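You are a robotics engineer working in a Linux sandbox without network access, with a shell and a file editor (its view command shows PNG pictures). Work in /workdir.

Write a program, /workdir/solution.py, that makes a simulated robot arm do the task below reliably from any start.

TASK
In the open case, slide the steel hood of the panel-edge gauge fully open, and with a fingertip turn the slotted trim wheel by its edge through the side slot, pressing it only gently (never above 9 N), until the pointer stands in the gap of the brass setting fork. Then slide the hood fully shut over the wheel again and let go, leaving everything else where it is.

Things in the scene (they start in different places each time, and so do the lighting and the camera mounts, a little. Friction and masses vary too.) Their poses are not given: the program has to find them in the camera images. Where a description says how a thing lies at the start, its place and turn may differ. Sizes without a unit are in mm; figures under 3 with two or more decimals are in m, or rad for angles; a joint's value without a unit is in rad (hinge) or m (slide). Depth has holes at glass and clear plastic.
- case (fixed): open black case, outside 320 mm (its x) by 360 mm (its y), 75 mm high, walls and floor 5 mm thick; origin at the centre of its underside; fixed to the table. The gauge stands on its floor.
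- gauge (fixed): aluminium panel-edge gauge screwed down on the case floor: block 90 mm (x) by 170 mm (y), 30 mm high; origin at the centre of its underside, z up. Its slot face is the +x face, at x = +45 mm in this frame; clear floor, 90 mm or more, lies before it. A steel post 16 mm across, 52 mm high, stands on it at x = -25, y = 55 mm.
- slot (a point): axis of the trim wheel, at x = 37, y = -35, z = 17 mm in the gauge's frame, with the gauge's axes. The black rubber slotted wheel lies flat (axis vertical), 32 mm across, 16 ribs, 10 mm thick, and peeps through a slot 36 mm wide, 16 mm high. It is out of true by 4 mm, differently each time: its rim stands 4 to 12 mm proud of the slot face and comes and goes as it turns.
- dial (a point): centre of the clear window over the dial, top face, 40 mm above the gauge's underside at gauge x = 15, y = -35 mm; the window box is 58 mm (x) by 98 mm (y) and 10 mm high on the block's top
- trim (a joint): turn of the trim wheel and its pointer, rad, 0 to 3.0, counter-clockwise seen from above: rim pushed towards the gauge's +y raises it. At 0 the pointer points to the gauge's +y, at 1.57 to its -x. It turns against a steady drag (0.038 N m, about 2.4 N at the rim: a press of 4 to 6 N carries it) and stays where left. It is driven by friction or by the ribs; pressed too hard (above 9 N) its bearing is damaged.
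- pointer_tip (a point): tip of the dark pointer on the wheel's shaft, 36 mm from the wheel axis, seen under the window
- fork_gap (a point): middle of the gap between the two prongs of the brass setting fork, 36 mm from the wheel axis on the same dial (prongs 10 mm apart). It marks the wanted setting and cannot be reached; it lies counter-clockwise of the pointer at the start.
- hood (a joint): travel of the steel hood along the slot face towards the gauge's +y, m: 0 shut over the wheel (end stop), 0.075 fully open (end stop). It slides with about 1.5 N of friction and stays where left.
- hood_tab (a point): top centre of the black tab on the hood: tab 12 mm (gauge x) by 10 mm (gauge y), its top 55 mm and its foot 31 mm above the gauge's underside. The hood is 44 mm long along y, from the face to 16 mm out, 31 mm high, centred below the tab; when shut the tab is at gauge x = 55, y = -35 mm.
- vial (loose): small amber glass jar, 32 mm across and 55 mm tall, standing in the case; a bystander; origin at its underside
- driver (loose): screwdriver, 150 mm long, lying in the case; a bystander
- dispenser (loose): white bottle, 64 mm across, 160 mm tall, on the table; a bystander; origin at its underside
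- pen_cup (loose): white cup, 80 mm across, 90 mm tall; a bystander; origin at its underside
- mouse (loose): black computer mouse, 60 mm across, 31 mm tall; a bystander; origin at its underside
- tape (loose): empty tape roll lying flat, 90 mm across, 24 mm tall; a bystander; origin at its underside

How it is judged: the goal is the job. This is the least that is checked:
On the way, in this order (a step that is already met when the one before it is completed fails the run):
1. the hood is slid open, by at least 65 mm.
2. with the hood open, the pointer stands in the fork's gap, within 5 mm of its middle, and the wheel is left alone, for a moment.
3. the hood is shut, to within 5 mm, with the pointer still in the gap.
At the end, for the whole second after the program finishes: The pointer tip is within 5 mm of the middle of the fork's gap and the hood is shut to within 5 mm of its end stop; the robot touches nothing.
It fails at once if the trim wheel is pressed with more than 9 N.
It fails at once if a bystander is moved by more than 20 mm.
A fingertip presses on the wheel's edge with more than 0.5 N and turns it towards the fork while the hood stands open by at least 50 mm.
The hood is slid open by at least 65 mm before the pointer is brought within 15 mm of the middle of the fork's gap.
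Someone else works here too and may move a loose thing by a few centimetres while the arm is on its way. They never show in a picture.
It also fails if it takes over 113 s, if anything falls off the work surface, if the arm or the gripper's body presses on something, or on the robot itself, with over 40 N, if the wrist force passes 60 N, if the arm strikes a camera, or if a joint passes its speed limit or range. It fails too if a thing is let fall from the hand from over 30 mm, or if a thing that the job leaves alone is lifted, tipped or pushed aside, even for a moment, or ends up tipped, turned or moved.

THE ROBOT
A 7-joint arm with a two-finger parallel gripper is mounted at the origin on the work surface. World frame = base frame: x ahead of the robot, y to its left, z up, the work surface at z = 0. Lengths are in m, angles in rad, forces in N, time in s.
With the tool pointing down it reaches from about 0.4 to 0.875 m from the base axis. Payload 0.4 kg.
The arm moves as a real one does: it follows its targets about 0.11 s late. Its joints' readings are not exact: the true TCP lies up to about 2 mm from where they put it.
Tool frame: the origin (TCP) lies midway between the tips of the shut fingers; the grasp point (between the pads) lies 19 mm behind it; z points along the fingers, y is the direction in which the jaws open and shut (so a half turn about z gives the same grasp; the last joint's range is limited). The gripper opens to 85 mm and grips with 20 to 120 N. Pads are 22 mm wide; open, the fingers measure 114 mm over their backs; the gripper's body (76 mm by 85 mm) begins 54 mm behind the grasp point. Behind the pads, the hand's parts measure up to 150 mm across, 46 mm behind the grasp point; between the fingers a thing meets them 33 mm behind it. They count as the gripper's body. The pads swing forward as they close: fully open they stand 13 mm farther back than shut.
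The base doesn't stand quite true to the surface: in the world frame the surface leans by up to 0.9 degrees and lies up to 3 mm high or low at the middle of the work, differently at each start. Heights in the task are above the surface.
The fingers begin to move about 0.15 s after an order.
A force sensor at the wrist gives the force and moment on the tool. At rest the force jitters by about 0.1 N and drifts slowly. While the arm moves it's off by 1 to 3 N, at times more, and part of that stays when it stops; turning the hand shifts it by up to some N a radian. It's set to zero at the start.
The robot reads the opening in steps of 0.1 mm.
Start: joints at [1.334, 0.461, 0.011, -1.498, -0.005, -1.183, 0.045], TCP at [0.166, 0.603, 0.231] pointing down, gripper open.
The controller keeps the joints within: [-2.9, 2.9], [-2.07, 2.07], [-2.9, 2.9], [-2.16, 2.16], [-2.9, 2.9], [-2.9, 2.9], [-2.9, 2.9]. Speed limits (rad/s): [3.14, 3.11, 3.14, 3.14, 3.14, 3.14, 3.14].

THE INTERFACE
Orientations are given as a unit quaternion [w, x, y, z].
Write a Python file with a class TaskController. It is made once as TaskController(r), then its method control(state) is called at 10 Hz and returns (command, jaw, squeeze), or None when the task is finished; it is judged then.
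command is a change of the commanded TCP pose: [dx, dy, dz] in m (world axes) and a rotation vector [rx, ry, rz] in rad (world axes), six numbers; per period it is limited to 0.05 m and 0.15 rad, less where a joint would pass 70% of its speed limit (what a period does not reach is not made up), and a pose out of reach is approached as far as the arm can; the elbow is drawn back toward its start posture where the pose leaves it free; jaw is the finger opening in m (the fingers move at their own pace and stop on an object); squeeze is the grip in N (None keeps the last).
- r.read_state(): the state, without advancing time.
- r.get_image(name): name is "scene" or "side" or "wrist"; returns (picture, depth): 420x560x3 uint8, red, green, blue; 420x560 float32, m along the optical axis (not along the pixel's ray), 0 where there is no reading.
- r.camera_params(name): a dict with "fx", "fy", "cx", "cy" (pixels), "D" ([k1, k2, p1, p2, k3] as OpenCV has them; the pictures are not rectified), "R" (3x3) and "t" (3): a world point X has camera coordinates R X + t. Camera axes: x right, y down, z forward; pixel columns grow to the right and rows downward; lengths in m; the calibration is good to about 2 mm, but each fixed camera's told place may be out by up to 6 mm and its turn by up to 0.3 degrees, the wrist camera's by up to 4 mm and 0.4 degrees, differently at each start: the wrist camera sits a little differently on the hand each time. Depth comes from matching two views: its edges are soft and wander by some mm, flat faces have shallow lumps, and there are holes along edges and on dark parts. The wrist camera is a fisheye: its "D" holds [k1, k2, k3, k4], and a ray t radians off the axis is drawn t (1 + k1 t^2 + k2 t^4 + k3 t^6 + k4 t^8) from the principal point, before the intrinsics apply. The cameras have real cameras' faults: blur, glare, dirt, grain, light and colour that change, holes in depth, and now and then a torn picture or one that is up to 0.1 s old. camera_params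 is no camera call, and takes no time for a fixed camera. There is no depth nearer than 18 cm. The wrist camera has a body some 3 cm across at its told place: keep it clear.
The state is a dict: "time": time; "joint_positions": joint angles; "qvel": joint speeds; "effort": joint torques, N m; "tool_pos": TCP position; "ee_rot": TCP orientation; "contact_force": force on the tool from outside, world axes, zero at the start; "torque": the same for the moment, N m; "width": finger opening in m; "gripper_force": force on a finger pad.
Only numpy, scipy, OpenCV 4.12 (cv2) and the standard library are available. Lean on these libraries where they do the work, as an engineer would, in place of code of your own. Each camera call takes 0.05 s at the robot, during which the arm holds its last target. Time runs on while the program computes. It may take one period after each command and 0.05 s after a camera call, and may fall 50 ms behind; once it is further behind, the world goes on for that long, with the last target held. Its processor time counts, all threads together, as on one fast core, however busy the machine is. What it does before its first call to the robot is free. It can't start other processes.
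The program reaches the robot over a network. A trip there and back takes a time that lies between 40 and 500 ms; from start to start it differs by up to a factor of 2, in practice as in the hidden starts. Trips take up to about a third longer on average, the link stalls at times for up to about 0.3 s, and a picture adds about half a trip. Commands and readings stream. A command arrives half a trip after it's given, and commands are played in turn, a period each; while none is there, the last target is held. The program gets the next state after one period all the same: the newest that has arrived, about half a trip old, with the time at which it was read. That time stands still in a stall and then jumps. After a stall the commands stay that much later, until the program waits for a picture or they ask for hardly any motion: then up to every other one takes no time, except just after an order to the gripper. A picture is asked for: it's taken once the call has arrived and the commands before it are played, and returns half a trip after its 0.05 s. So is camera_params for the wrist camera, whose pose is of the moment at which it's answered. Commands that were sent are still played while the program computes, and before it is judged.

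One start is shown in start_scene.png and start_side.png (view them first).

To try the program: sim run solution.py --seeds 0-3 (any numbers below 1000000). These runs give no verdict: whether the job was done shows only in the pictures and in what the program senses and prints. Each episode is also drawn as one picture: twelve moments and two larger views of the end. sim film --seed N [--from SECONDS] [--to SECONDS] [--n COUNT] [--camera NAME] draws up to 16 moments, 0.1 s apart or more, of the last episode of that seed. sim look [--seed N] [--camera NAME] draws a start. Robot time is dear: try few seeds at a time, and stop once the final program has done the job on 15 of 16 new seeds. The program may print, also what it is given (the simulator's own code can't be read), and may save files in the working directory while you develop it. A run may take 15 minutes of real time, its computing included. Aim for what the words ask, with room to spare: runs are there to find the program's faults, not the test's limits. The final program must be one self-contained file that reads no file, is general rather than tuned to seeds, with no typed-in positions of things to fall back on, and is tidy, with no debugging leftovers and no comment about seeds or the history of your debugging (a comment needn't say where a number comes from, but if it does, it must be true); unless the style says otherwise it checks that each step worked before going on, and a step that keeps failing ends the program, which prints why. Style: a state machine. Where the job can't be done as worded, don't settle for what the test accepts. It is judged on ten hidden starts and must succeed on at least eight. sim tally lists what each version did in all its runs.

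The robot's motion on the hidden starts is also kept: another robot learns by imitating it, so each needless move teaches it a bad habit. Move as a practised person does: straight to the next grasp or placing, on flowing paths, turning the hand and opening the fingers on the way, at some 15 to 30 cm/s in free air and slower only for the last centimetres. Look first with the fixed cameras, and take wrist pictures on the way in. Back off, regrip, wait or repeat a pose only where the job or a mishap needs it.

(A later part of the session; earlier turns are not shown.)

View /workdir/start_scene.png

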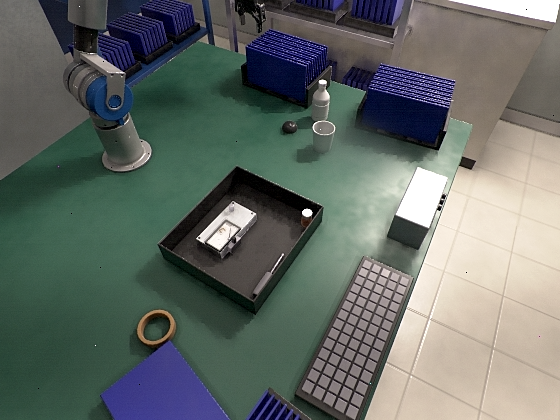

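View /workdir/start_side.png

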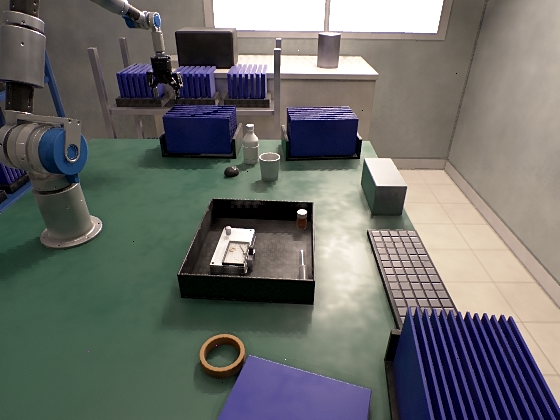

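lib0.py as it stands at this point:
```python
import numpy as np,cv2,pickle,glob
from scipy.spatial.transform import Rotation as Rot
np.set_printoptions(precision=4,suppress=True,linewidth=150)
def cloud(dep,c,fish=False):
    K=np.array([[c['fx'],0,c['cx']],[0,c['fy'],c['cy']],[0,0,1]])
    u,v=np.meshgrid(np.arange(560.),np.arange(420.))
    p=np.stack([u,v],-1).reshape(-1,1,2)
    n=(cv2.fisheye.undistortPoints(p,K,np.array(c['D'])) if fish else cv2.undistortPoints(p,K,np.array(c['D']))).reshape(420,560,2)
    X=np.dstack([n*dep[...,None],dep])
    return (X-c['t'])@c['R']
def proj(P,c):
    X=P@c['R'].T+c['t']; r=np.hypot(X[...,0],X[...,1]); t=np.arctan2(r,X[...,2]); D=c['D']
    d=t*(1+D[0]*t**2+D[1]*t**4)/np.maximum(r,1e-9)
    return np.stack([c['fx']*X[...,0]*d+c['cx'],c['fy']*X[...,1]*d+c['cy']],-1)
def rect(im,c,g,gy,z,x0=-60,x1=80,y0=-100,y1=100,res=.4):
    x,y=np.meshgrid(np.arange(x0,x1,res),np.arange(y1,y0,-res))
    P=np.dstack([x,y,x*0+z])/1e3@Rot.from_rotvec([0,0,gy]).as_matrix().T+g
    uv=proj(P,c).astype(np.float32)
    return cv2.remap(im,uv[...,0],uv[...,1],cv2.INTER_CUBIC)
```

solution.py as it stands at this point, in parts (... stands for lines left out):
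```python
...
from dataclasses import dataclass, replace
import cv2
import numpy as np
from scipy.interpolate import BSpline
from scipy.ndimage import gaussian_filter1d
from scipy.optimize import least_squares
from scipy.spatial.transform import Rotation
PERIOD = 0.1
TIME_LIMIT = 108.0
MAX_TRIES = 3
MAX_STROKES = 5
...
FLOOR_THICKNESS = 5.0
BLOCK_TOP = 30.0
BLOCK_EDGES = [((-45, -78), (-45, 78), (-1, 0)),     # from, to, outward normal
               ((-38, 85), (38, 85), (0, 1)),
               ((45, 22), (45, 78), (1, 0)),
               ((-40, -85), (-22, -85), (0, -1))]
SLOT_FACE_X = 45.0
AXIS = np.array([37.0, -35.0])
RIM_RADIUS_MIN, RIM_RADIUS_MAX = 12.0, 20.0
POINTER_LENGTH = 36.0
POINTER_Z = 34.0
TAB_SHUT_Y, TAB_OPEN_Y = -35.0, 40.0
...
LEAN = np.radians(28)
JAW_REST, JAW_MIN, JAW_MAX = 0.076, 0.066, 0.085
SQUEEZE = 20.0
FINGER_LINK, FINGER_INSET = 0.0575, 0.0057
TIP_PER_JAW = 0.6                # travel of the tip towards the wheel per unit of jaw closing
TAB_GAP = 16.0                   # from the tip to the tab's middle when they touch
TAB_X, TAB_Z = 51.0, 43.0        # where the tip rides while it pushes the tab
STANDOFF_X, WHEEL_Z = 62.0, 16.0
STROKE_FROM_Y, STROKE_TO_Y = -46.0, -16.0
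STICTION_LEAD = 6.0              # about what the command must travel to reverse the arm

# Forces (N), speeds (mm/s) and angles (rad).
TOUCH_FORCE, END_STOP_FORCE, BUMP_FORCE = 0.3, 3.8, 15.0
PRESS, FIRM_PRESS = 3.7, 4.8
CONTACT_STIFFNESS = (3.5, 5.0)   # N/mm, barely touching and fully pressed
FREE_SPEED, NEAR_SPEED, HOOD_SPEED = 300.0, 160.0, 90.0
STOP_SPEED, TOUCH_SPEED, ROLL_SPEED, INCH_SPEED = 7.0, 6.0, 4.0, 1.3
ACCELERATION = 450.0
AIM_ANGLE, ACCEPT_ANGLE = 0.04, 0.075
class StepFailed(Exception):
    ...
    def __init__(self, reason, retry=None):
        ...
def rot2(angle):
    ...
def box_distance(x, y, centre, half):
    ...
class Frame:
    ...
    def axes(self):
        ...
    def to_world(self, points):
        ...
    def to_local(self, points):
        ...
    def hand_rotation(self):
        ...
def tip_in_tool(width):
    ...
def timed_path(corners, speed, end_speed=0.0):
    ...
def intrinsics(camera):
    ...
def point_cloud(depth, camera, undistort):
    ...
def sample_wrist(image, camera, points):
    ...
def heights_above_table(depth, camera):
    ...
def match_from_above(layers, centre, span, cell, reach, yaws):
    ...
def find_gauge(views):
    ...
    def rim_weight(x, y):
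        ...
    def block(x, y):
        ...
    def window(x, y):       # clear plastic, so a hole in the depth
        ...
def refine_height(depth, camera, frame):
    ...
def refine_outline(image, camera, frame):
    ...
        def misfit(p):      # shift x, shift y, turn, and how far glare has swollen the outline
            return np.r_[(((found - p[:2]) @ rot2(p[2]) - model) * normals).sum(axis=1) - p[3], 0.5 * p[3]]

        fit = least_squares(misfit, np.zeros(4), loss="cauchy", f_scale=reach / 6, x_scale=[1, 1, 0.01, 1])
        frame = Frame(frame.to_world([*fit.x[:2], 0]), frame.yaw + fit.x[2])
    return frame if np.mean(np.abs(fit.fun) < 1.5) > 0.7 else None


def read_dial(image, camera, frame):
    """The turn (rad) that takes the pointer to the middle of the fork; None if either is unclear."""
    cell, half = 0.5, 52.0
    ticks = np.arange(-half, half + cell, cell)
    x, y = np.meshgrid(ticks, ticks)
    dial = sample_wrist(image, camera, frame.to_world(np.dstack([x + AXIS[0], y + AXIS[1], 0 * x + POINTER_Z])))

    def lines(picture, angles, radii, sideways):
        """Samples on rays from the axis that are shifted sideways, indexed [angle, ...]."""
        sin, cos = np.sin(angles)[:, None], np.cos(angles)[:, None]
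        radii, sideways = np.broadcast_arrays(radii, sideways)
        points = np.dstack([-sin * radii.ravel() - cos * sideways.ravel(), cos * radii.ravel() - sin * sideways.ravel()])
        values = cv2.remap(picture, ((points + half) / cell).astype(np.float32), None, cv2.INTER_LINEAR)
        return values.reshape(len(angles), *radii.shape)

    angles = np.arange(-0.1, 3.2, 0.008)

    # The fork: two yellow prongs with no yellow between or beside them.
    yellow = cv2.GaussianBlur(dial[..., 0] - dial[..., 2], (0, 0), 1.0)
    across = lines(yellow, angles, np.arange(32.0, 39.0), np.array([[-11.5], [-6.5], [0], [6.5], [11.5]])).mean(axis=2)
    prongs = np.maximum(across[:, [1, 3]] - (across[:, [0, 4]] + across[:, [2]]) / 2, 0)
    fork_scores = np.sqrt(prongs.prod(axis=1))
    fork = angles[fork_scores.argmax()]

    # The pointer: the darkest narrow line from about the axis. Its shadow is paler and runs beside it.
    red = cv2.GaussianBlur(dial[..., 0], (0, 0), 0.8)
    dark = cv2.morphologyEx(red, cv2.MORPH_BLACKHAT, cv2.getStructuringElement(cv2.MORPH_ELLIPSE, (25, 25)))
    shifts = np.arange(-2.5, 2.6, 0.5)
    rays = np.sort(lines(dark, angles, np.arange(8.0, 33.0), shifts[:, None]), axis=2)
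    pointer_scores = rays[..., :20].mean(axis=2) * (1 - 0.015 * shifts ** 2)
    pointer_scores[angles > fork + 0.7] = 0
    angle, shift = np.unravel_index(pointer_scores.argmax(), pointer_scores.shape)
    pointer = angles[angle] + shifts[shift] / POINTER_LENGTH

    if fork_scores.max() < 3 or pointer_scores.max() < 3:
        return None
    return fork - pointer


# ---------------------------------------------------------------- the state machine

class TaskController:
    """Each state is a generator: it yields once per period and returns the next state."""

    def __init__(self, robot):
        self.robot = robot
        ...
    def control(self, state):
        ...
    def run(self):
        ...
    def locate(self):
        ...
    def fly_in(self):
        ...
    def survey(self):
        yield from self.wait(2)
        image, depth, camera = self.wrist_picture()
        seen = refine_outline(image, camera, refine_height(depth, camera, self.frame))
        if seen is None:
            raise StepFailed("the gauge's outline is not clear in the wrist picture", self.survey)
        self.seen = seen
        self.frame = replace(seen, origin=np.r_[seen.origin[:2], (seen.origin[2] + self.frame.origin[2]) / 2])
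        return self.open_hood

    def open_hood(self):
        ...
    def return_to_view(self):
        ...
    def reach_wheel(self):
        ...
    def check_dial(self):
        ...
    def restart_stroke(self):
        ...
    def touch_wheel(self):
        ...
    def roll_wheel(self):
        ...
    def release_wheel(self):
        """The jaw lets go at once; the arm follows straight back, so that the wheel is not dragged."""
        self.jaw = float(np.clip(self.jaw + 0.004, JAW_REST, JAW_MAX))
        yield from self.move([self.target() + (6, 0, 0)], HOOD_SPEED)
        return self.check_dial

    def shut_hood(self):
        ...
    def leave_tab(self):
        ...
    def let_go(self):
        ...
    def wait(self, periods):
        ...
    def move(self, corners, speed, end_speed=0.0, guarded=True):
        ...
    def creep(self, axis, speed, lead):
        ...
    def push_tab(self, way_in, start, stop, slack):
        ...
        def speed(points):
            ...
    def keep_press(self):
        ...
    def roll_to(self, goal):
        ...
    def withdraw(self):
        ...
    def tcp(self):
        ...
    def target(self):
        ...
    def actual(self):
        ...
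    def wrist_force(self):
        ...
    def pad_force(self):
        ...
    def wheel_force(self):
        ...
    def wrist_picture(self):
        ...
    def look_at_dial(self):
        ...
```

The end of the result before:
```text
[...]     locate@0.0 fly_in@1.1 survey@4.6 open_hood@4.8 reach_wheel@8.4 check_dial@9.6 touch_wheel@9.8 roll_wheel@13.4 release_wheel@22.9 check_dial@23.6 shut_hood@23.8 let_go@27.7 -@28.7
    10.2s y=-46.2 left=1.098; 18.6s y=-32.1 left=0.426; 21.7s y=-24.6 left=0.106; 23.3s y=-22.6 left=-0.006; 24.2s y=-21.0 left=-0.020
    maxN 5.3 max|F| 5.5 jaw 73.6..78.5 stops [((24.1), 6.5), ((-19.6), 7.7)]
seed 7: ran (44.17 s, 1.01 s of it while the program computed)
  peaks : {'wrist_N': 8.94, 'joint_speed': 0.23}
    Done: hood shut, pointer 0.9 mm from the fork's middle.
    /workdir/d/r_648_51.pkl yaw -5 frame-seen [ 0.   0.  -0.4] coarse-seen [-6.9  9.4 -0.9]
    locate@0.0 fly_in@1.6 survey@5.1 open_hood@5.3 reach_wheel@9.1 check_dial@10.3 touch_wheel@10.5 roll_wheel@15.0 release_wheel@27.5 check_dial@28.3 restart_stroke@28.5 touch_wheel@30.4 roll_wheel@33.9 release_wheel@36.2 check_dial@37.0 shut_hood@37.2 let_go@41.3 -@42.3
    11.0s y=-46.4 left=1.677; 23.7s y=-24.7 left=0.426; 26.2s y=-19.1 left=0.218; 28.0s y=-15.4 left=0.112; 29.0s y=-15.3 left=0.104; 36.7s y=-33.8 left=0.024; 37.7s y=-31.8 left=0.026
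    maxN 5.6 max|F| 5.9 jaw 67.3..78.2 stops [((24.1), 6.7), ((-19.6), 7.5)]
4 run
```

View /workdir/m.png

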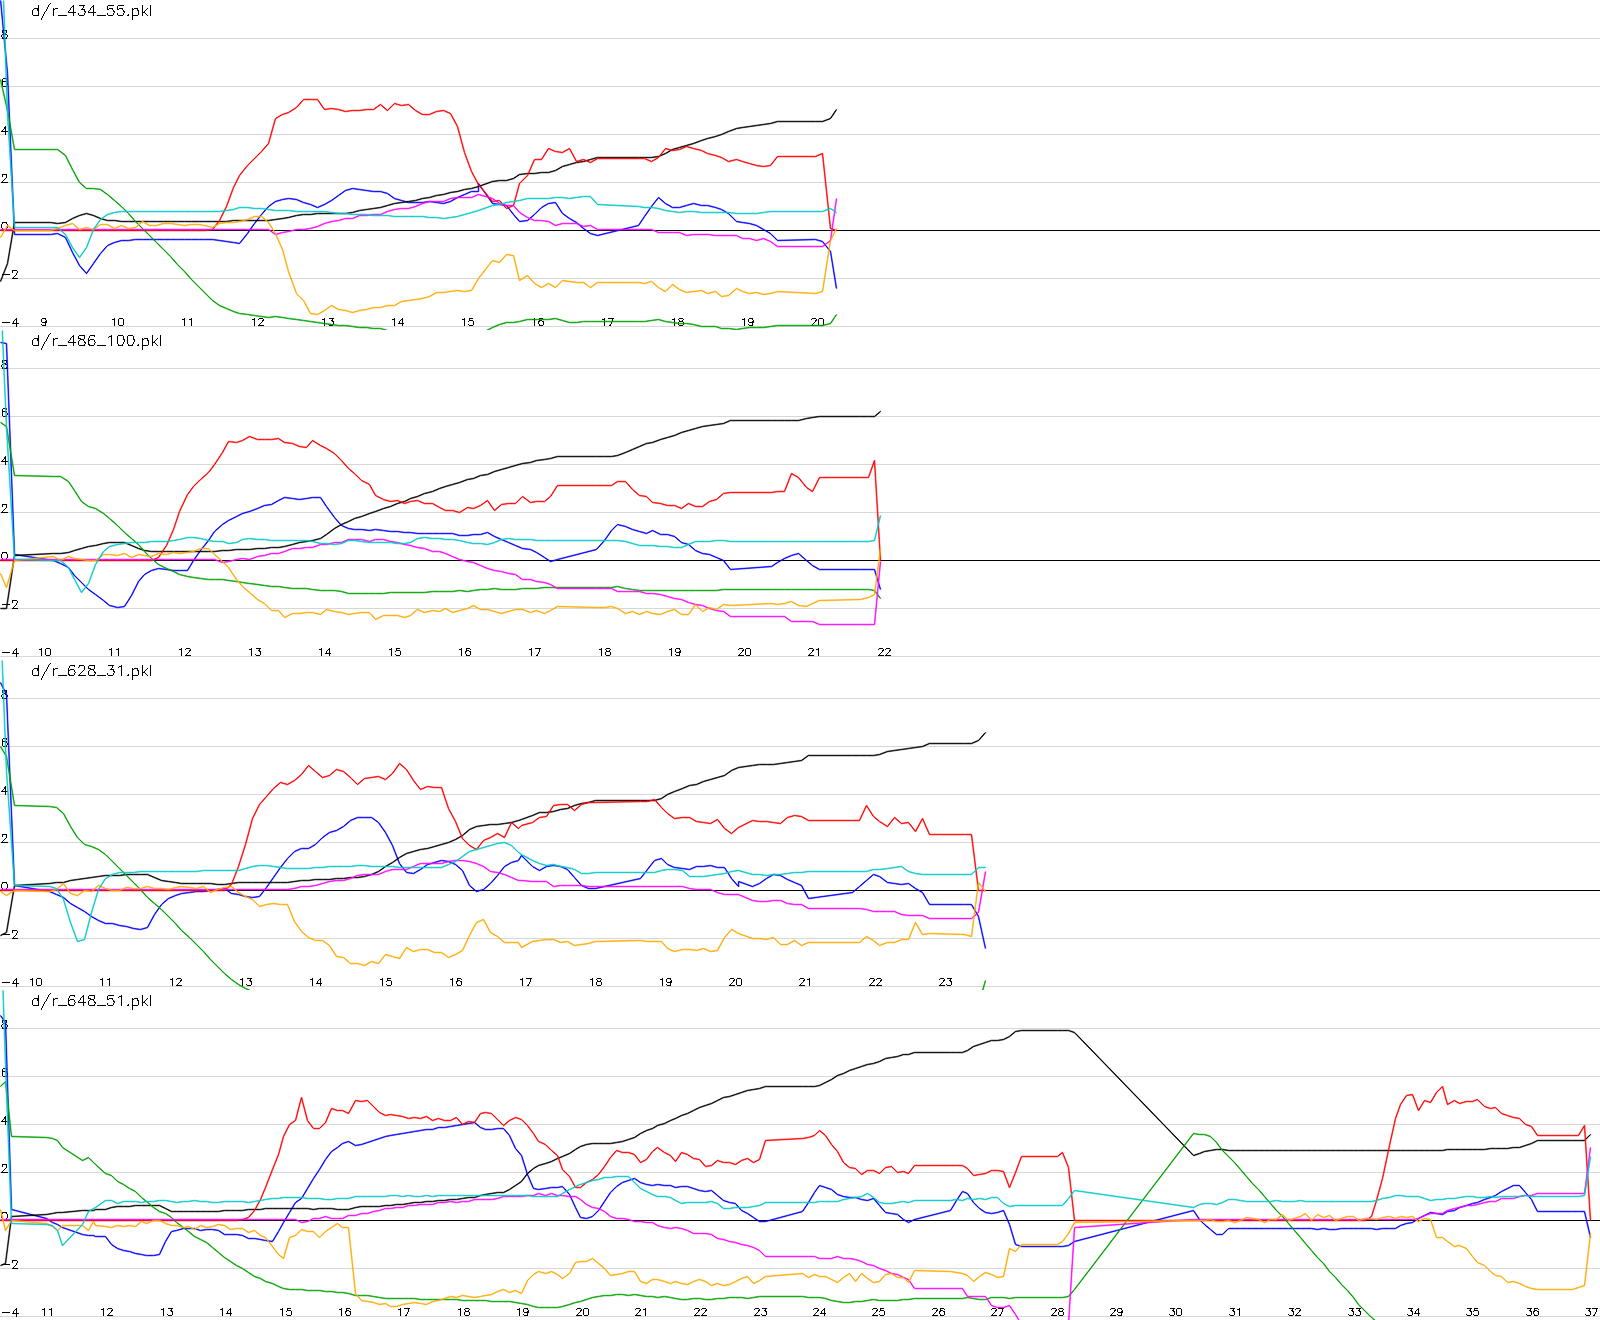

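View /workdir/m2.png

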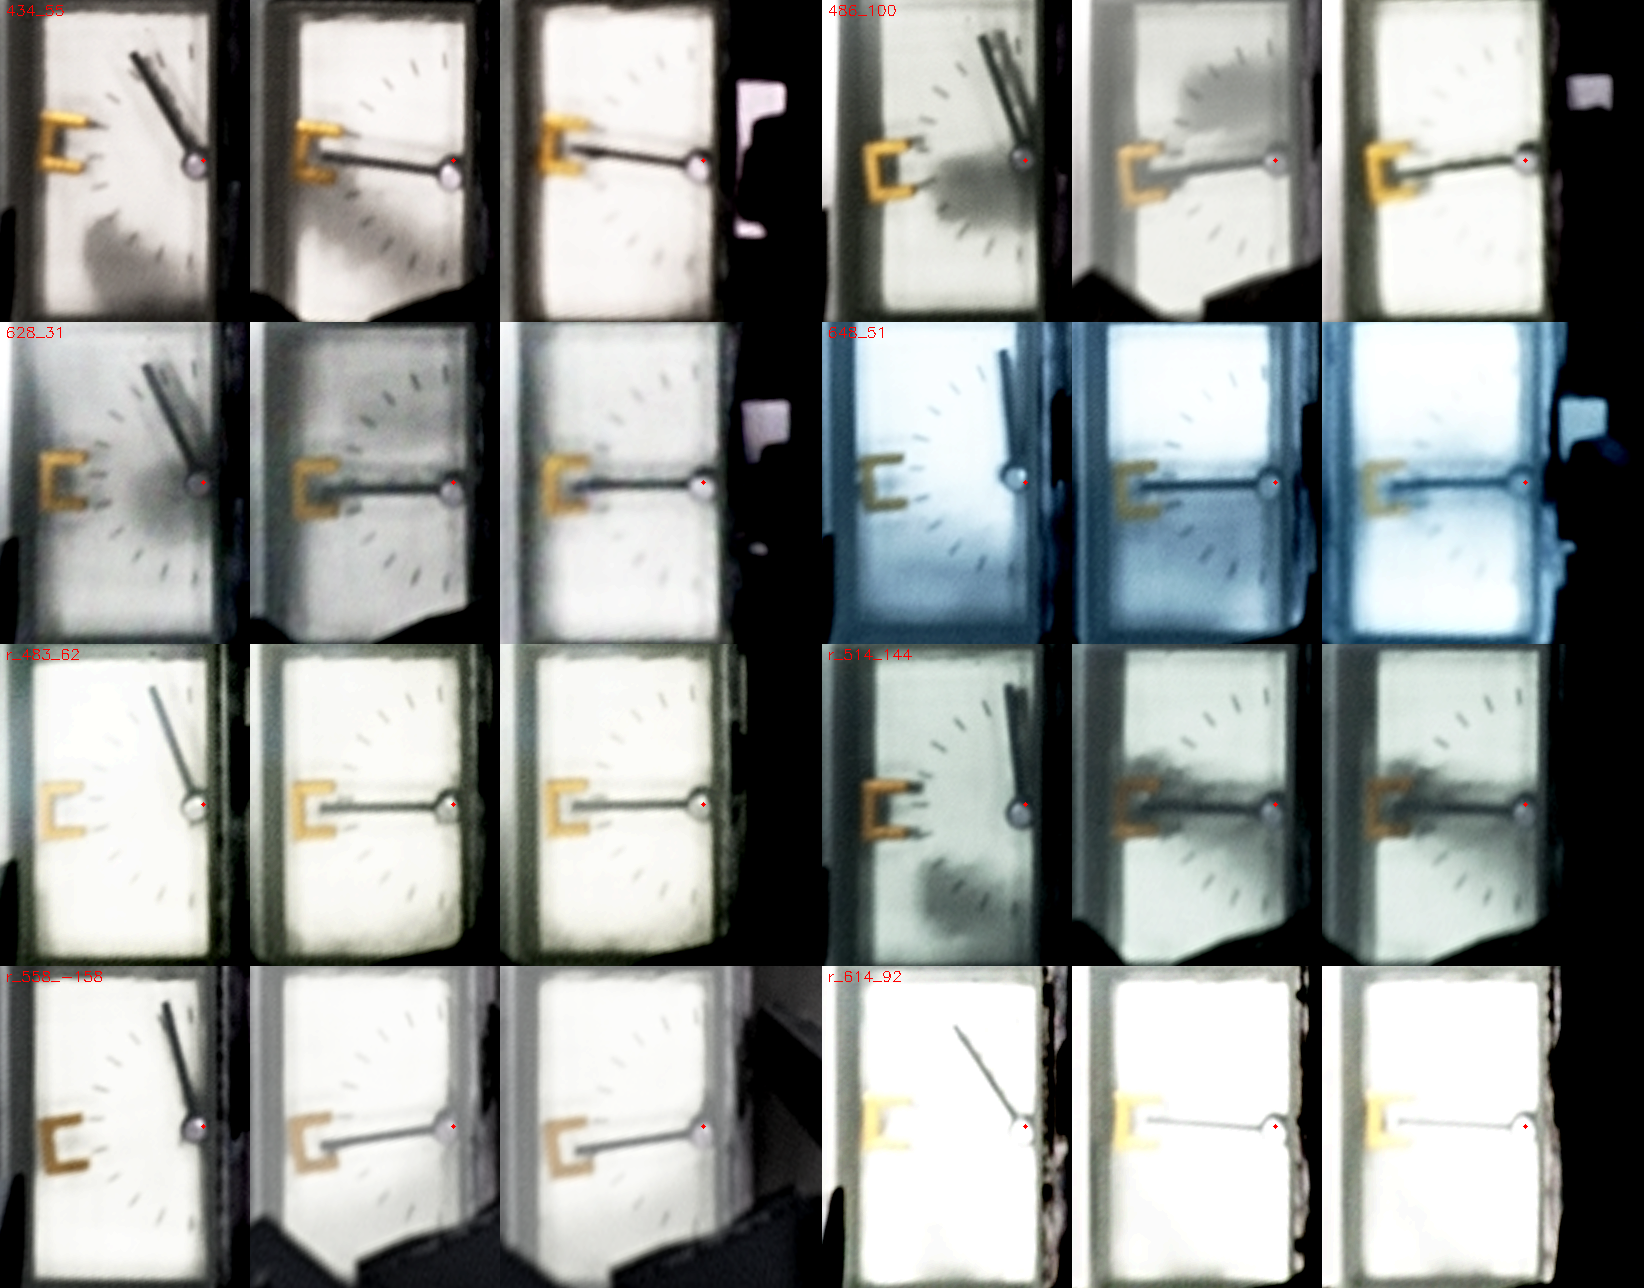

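```bash
cd /workdir; python3 - <<'E'
s=open('solution.py').read()
def rep(a,b):
    global s
    assert s.count(a)==1,a
    s=s.replace(a,b)
rep('''        self.frame = replace(seen, origin=np.r_[seen.origin[:2], (seen.origin[2] + self.frame.origin[2]) / 2])
''','''        height = 0.75 * seen.origin[2] + 0.25 * self.frame.origin[2]    # the cameras err independently
        self.frame = replace(seen, origin=np.r_[seen.origin[:2], height])
''')
rep('STANDOFF_X, WHEEL_Z = 62.0, 16.0','STANDOFF_X, WHEEL_Z = 61.0, 14.5')
rep('''        self.jaw = float(np.clip(self.jaw + 0.004, JAW_REST, JAW_MAX))
        yield from self.move([self.target() + (6, 0, 0)], HOOD_SPEED)
''','''        back = 6 + max(self.jaw - JAW_REST, 0) * 1000 * TIP_PER_JAW
        self.jaw = float(np.clip(self.jaw + 0.004, JAW_REST, JAW_MAX))
        yield from self.move([self.target() + (back, 0, 0)], HOOD_SPEED)
''')
rep('''    shifts = np.arange(-2.5, 2.6, 0.5)
''','''    dark[x > 2.5] = 0       # the window's frame
    shifts = np.arange(-4.0, 4.1, 0.5)
''')
rep("0.015 * shifts","0.01 * shifts")
open('solution.py','w').write(s)
E
cat > v14.py <<'E'
from lib0 import *
import sys,time
src=open('solution.py').read().replace("    if fork_scores.max() < ","    global DBG; DBG=(fork,pointer,shifts[shift],fork_scores.max(),pointer_scores.max(),pointer_scores[abs(angles-angles[angle])>.3].max(),fork_scores[abs(angles-fork)>.15].max())\n    if fork_scores.max() < ")
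exec(src)
for f in sys.argv[1:]:
    P=pickle.load(open(f,'rb'))['pics']; print(f); fr=Frame(*P[-1]['seen'])
    for p in P:
        r=read_dial(p['im'],p['c'],fr); print('   %s f=%.2f p=%.2f sh=%.1f  fs=%.0f ps=%.0f (2nd p %.0f f %.0f)'%(r and '%.3f'%r,*DBG))
E
python3 v14.py d/r_* d/a/r_*
```

```bash
cd /workdir; sim film --seed 7 --from 2 --to 10.5 --n 16 --camera side
```

```text
d/r_434_55.pkl
   0.914 f=1.46 p=0.55 sh=0.5  fs=39 ps=60 (2nd p 12 f 1)
   0.852 f=1.44 p=0.58 sh=1.0  fs=43 ps=98 (2nd p 30 f 2)
   0.358 f=1.46 p=1.10 sh=1.5  fs=46 ps=94 (2nd p 26 f 5)
   -0.018 f=1.47 p=1.49 sh=1.5  fs=44 ps=84 (2nd p 18 f 1)
   -0.045 f=1.51 p=1.55 sh=2.5  fs=41 ps=69 (2nd p 18 f 3)
   -0.028 f=1.46 p=1.49 sh=1.0  fs=31 ps=61 (2nd p 22 f 1)
d/r_486_100.pkl
   1.370 f=1.66 p=0.29 sh=-1.5  fs=31 ps=59 (2nd p 25 f 3)
   1.294 f=1.64 p=0.34 sh=-0.5  fs=54 ps=59 (2nd p 34 f 1)
   0.400 f=1.67 p=1.27 sh=0.0  fs=33 ps=40 (2nd p 20 f 3)
   0.054 f=1.66 p=1.61 sh=-0.5  fs=42 ps=38 (2nd p 13 f 3)
   -0.026 f=1.67 p=1.69 sh=-0.5  fs=41 ps=53 (2nd p 14 f 1)
   -0.026 f=1.67 p=1.69 sh=-0.5  fs=53 ps=72 (2nd p 29 f 1)
   -0.028 f=1.65 p=1.68 sh=-1.0  fs=37 ps=60 (2nd p 21 f 3)
d/r_628_31.pkl
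   1.158 f=1.57 p=0.41 sh=-0.5  fs=23 ps=37 (2nd p 13 f 0)
   1.098 f=1.56 p=0.46 sh=0.5  fs=27 ps=44 (2nd p 19 f 3)
   0.426 f=1.60 p=1.17 sh=0.5  fs=22 ps=48 (2nd p 22 f 4)
   0.106 f=1.60 p=1.49 sh=0.5  fs=23 ps=42 (2nd p 18 f 5)
   -0.006 f=1.60 p=1.61 sh=0.5  fs=26 ps=50 (2nd p 16 f 2)
   -0.020 f=1.61 p=1.63 sh=1.0  fs=29 ps=58 (2nd p 21 f 3)
   0.002 f=1.59 p=1.59 sh=0.5  fs=25 ps=55 (2nd p 16 f 2)
d/r_648_51.pkl
   1.492 f=1.62 p=0.13 sh=1.0  fs=7 ps=15 (2nd p 2 f 6)
   1.374 f=1.56 p=0.18 sh=1.5  fs=16 ps=21 (2nd p 6 f 6)
   0.436 f=1.60 p=1.17 sh=1.0  fs=25 ps=48 (2nd p 11 f 9)
   0.218 f=1.61 p=1.39 sh=0.5  fs=17 ps=37 (2nd p 12 f 8)
   0.112 f=1.60 p=1.48 sh=0.0  fs=19 ps=35 (2nd p 13 f 7)
   0.104 f=1.60 p=1.50 sh=0.0  fs=21 ps=38 (2nd p 16 f 7)
   0.024 f=1.61 p=1.59 sh=0.0  fs=23 ps=50 (2nd p 23 f 8)
   0.026 f=1.61 p=1.59 sh=0.5  fs=24 ps=44 (2nd p 18 f 8)
   0.032 f=1.60 p=1.57 sh=0.0  fs=16 ps=46 (2nd p 19 f 6)
d/a/r_483_62.pkl
   1.234 f=1.62 p=0.39 sh=0.5  fs=16 ps=31 (2nd p 8 f 1)
   1.182 f=1.60 p=0.42 sh=1.5  fs=12 ps=29 (2nd p 12 f 2)
   1.180 f=1.61 p=0.43 sh=1.0  fs=18 ps=43 (2nd p 12 f 1)
   1.162 f=1.57 p=0.41 sh=0.5  fs=18 ps=37 (2nd p 8 f 1)
   0.324 f=1.60 p=1.28 sh=1.0  fs=18 ps=32 (2nd p 7 f 3)
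   0.018 f=1.60 p=1.59 sh=0.5  fs=19 ps=39 (2nd p 9 f 3)
   0.016 f=1.59 p=1.57 sh=0.0  fs=21 ps=37 (2nd p 9 f 2)
d/a/r_514_144.pkl
   1.518 f=1.59 p=0.07 sh=-0.5  fs=35 ps=35 (2nd p 3 f 3)
   1.466 f=1.60 p=0.14 sh=0.5  fs=34 ps=15 (2nd p 3 f 3)
   0.508 f=1.59 p=1.08 sh=1.0  fs=24 ps=87 (2nd p 33 f 1)
   0.084 f=1.58 p=1.50 sh=1.0  fs=17 ps=34 (2nd p 11 f 4)
   0.014 f=1.59 p=1.57 sh=1.5  fs=21 ps=36 (2nd p 16 f 4)
   -0.012 f=1.59 p=1.60 sh=1.0  fs=20 ps=32 (2nd p 12 f 4)
d/a/r_558_-158.pkl
   1.378 f=1.69 p=0.31 sh=0.5  fs=24 ps=48 (2nd p 16 f 2)
   1.374 f=1.69 p=0.32 sh=1.5  fs=24 ps=70 (2nd p 17 f 2)
   0.588 f=1.68 p=1.09 sh=1.0  fs=25 ps=81 (2nd p 25 f 3)
   0.080 f=1.68 p=1.60 sh=0.0  fs=25 ps=81 (2nd p 22 f 2)
   0.080 f=1.68 p=1.60 sh=0.0  fs=25 ps=77 (2nd p 20 f 2)
   -0.026 f=1.68 p=1.71 sh=-0.5  fs=27 ps=81 (2nd p 18 f 4)
   -0.036 f=1.72 p=1.76 sh=1.0  fs=31 ps=78 (2nd p 15 f 3)
d/a/r_614_92.pkl
   None f=1.55 p=0.59 sh=0.5  fs=1 ps=2 (2nd p 0 f 0)
   0.932 f=1.54 p=0.61 sh=1.0  fs=8 ps=21 (2nd p 2 f 0)
   0.276 f=1.53 p=1.26 sh=1.0  fs=10 ps=13 (2nd p 1 f 0)
   0.018 f=1.53 p=1.51 sh=0.5  fs=7 ps=7 (2nd p 1 f 0)
   -0.008 f=1.52 p=1.52 sh=0.0  fs=7 ps=5 (2nd p 0 f 1)
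```

```text
picture: /workdir/pics/part_0_7.png
```

View /workdir/pics/part_0_7.png

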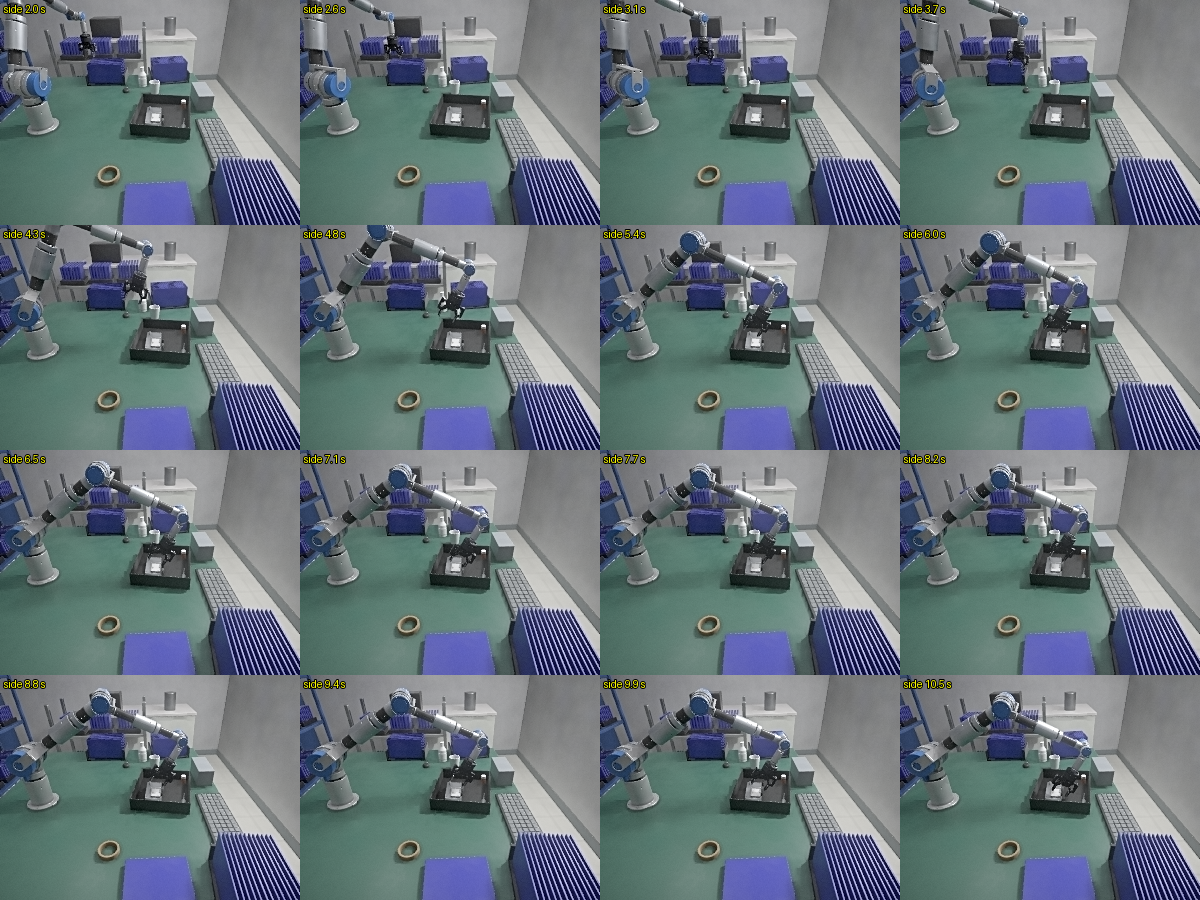

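```bash
cd /workdir; python3 - <<'E'
s=open('solution.py').read()
a=s.index('    # The fork: two'); b=s.index('# ---------------------------------------------------------------- the state')
s=s[:a]+'''    # The fork: two yellow prongs with no yellow between or beside them. Yellow is what the blue
    # falls short of the dial's other parts of the same brightness, whatever the light's colour.
    red, _, blue = cv2.split(cv2.GaussianBlur(dial, (0, 0), 0.9))
    face = (x < 0) & (np.hypot(x, y) < 46)
    terms = np.polynomial.polynomial.polyvander(red / 255, 2)
    yellow = (terms @ np.linalg.lstsq(terms[face], blue[face], rcond=1e-4)[0] - blue).astype(np.float32)
    across = lines(yellow, angles, np.arange(32.0, 39.0), np.array([[-11.5], [-6.5], [0], [6.5], [11.5]])).mean(axis=2)
    prongs = np.maximum(across[:, [1, 3]] - (across[:, [0, 4]] + across[:, [2]]) / 2, 0)
    fork = clear_peak(angles, np.sqrt(prongs.prod(axis=1)))
    if fork is None:
        return None

    # The pointer: the darkest narrow line from about the axis. Its shadow is paler and runs beside it.
    gray = cv2.GaussianBlur(dial.mean(axis=2), (0, 0), 0.8)
    dark = cv2.morphologyEx(gray, cv2.MORPH_BLACKHAT, cv2.getStructuringElement(cv2.MORPH_ELLIPSE, (25, 25)))
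    dark[x > 2.5] = 0       # the window's frame
    shifts = np.arange(-4.0, 4.1, 0.5)
    rays = np.sort(lines(dark, angles, np.arange(7.0, 32.0), shifts[:, None]), axis=2)
    scores = rays[..., :20].mean(axis=2) * (1 - 0.01 * shifts ** 2)
    scores[angles > angles[fork] + 0.7] = 0
    pointer = clear_peak(angles, scores.max(axis=1))
    if pointer is None:
        return None
    return angles[fork] - angles[pointer] - shifts[scores[pointer].argmax()] / POINTER_LENGTH


'''+s[b:]
s=s.replace('''def read_dial(''','''def clear_peak(angles, scores):
    """Index of the best score, or None if it does not stand out from those at other angles."""
    best = scores.argmax()
    rival = scores[np.abs(angles - angles[best]) > 0.35].max()
    return best if scores[best] > 0.8 + 1.15 * rival else None


def read_dial(''')
open('solution.py','w').write(s)
E
cat > v14.py <<'E'
from lib0 import *
import sys,time
src=open('solution.py').read().replace("    return best if scores","    DBG.append('%.2f %.1f/%.1f'%(angles[best],scores[best],rival))\n    return best if scores")
exec(src)
for f in sys.argv[1:]:
    P=pickle.load(open(f,'rb'))['pics']; print(f); fr=Frame(*P[-1]['seen'])
    for p in P:
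        DBG=[]; t=time.process_time(); r=read_dial(p['im'],p['c'],fr); print('  ',r and '%.3f'%r,*DBG,sep='  | ')
print(time.process_time()-t)
E
python3 v14.py d/r_* d/a/r_*
```

```text
d/r_434_55.pkl
    | 0.914  | 1.46 32.9/25.0  | 0.53 60.6/8.5
    | 0.852  | 1.44 42.5/6.7  | 0.56 95.7/21.6
    | 0.358  | 1.46 45.9/5.9  | 1.06 92.8/19.0
    | -0.018  | 1.47 45.3/0.8  | 1.44 83.7/14.2
    | -0.045  | 1.51 42.6/2.4  | 1.48 69.1/13.0
    | -0.036  | 1.45 29.9/3.8  | 1.46 63.0/23.4
d/r_486_100.pkl
    | 1.386  | 1.67 31.2/4.0  | 0.32 57.4/19.4
    | 1.294  | 1.64 53.4/5.2  | 0.36 55.5/27.2
    | 0.400  | 1.67 32.8/2.0  | 1.27 38.9/17.8
    | 0.062  | 1.66 42.3/2.7  | 1.61 36.3/9.8
    | -0.018  | 1.68 41.2/1.6  | 1.71 51.4/13.3
    | -0.026  | 1.67 54.1/1.3  | 1.71 68.0/25.2
    | -0.020  | 1.65 36.6/5.1  | 1.70 60.0/16.8
d/r_628_31.pkl
    | 1.158  | 1.57 22.7/3.4  | 0.43 35.2/9.7
    | 1.098  | 1.56 26.6/4.7  | 0.44 40.9/13.4
    | 0.426  | 1.60 21.7/4.2  | 1.16 45.3/19.5
    | 0.106  | 1.60 23.0/4.4  | 1.48 38.7/14.3
    | 0.004  | 1.60 25.5/2.4  | 1.57 48.5/14.5
    | -0.020  | 1.61 28.3/3.3  | 1.60 55.6/17.1
    | -0.006  | 1.58 19.8/5.9  | 1.57 52.5/12.5
d/r_648_51.pkl
    | 1.484  | 1.61 12.4/2.1  | 0.10 14.5/1.2
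    | 1.372  | 1.56 22.9/3.5  | 0.16 22.3/5.5
    | 0.436  | 1.60 25.2/2.3  | 1.14 45.9/11.1
    | 0.210  | 1.60 18.7/1.9  | 1.38 36.7/8.5
    | 0.120  | 1.60 19.2/1.9  | 1.48 35.3/12.0
    | 0.104  | 1.60 21.5/2.0  | 1.50 36.7/13.3
    | 0.024  | 1.61 25.5/5.0  | 1.59 50.3/23.7
    | 0.008  | 1.61 27.0/4.0  | 1.60 45.4/18.9
    | 0.032  | 1.60 16.1/2.5  | 1.57 41.2/18.9
d/a/r_483_62.pkl
    | 1.234  | 1.62 14.9/1.0  | 0.37 30.2/6.3
    | 1.182  | 1.60 11.8/2.0  | 0.38 27.6/11.7
    | 1.180  | 1.61 17.1/1.9  | 0.40 41.7/12.3
    | 1.170  | 1.58 17.0/1.7  | 0.40 35.8/6.0
    | 0.332  | 1.61 17.1/5.6  | 1.25 30.4/7.2
    | 0.018  | 1.60 19.5/3.3  | 1.57 37.8/7.7
    | 0.016  | 1.59 21.7/2.7  | 1.57 36.4/6.5
d/a/r_514_144.pkl
    | 1.526  | 1.59 31.0/6.5  | 0.08 33.0/3.3
    | 1.466  | 1.60 33.8/5.2  | 0.12 12.6/3.2
    | 0.508  | 1.59 23.9/2.0  | 1.05 85.0/25.6
    | 0.084  | 1.58 17.1/3.7  | 1.47 33.3/10.7
    | 0.014  | 1.59 21.3/4.4  | 1.53 35.6/12.3
    | -0.012  | 1.59 20.0/4.5  | 1.57 32.1/9.2
d/a/r_558_-158.pkl
    | 1.378  | 1.69 22.3/3.4  | 0.30 45.5/11.7
    | 1.366  | 1.69 19.6/3.5  | 0.28 65.7/11.4
    | 0.588  | 1.68 22.8/2.5  | 1.06 78.5/25.4
    | 0.072  | 1.68 21.9/1.5  | 1.60 78.8/22.5
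    | 0.072  | 1.68 22.1/1.0  | 1.60 75.1/20.2
    | -0.026  | 1.68 25.6/3.5  | 1.72 79.2/18.4
    | -0.036  | 1.72 29.1/2.1  | 1.73 76.5/10.8
d/a/r_614_92.pkl
    | 0.954  | 1.55 1.5/0.0  | 0.58 1.8/0.1
    | 0.932  | 1.54 8.2/0.6  | 0.58 20.7/1.4
    | 0.276  | 1.53 9.6/0.0  | 1.23 13.2/0.7
    | 0.018  | 1.53 7.5/0.1  | 1.50 6.6/0.4
    | -0.008  | 1.52 7.0/0.9  | 1.52 4.9/0.3
0.03660118099999998
```

```bash
cd /workdir; cat > v15.py <<'E'
from lib0 import *
src=open('solution.py').read().replace("    across = lines","    cv2.imwrite('m.png',cv2.resize(np.hstack([dial[::-1,:,::-1],np.dstack([np.clip(128+3*yellow[::-1],0,255)]*3)]),None,fx=2,fy=2).astype(np.uint8))\n    across = lines").replace("    return best if scores","    print(angles[np.where(abs(angles-angles[best])>.35,scores,0).argmax()])\n    return best if scores")
exec(src)
P=pickle.load(open('d/r_434_55.pkl','rb'))['pics']; read_dial(P[0]['im'],P[0]['c'],Frame(*P[-1]['seen']))
E
python3 v15.py
```

View /workdir/m.png

```text
-0.1
0.8840000000000009
```

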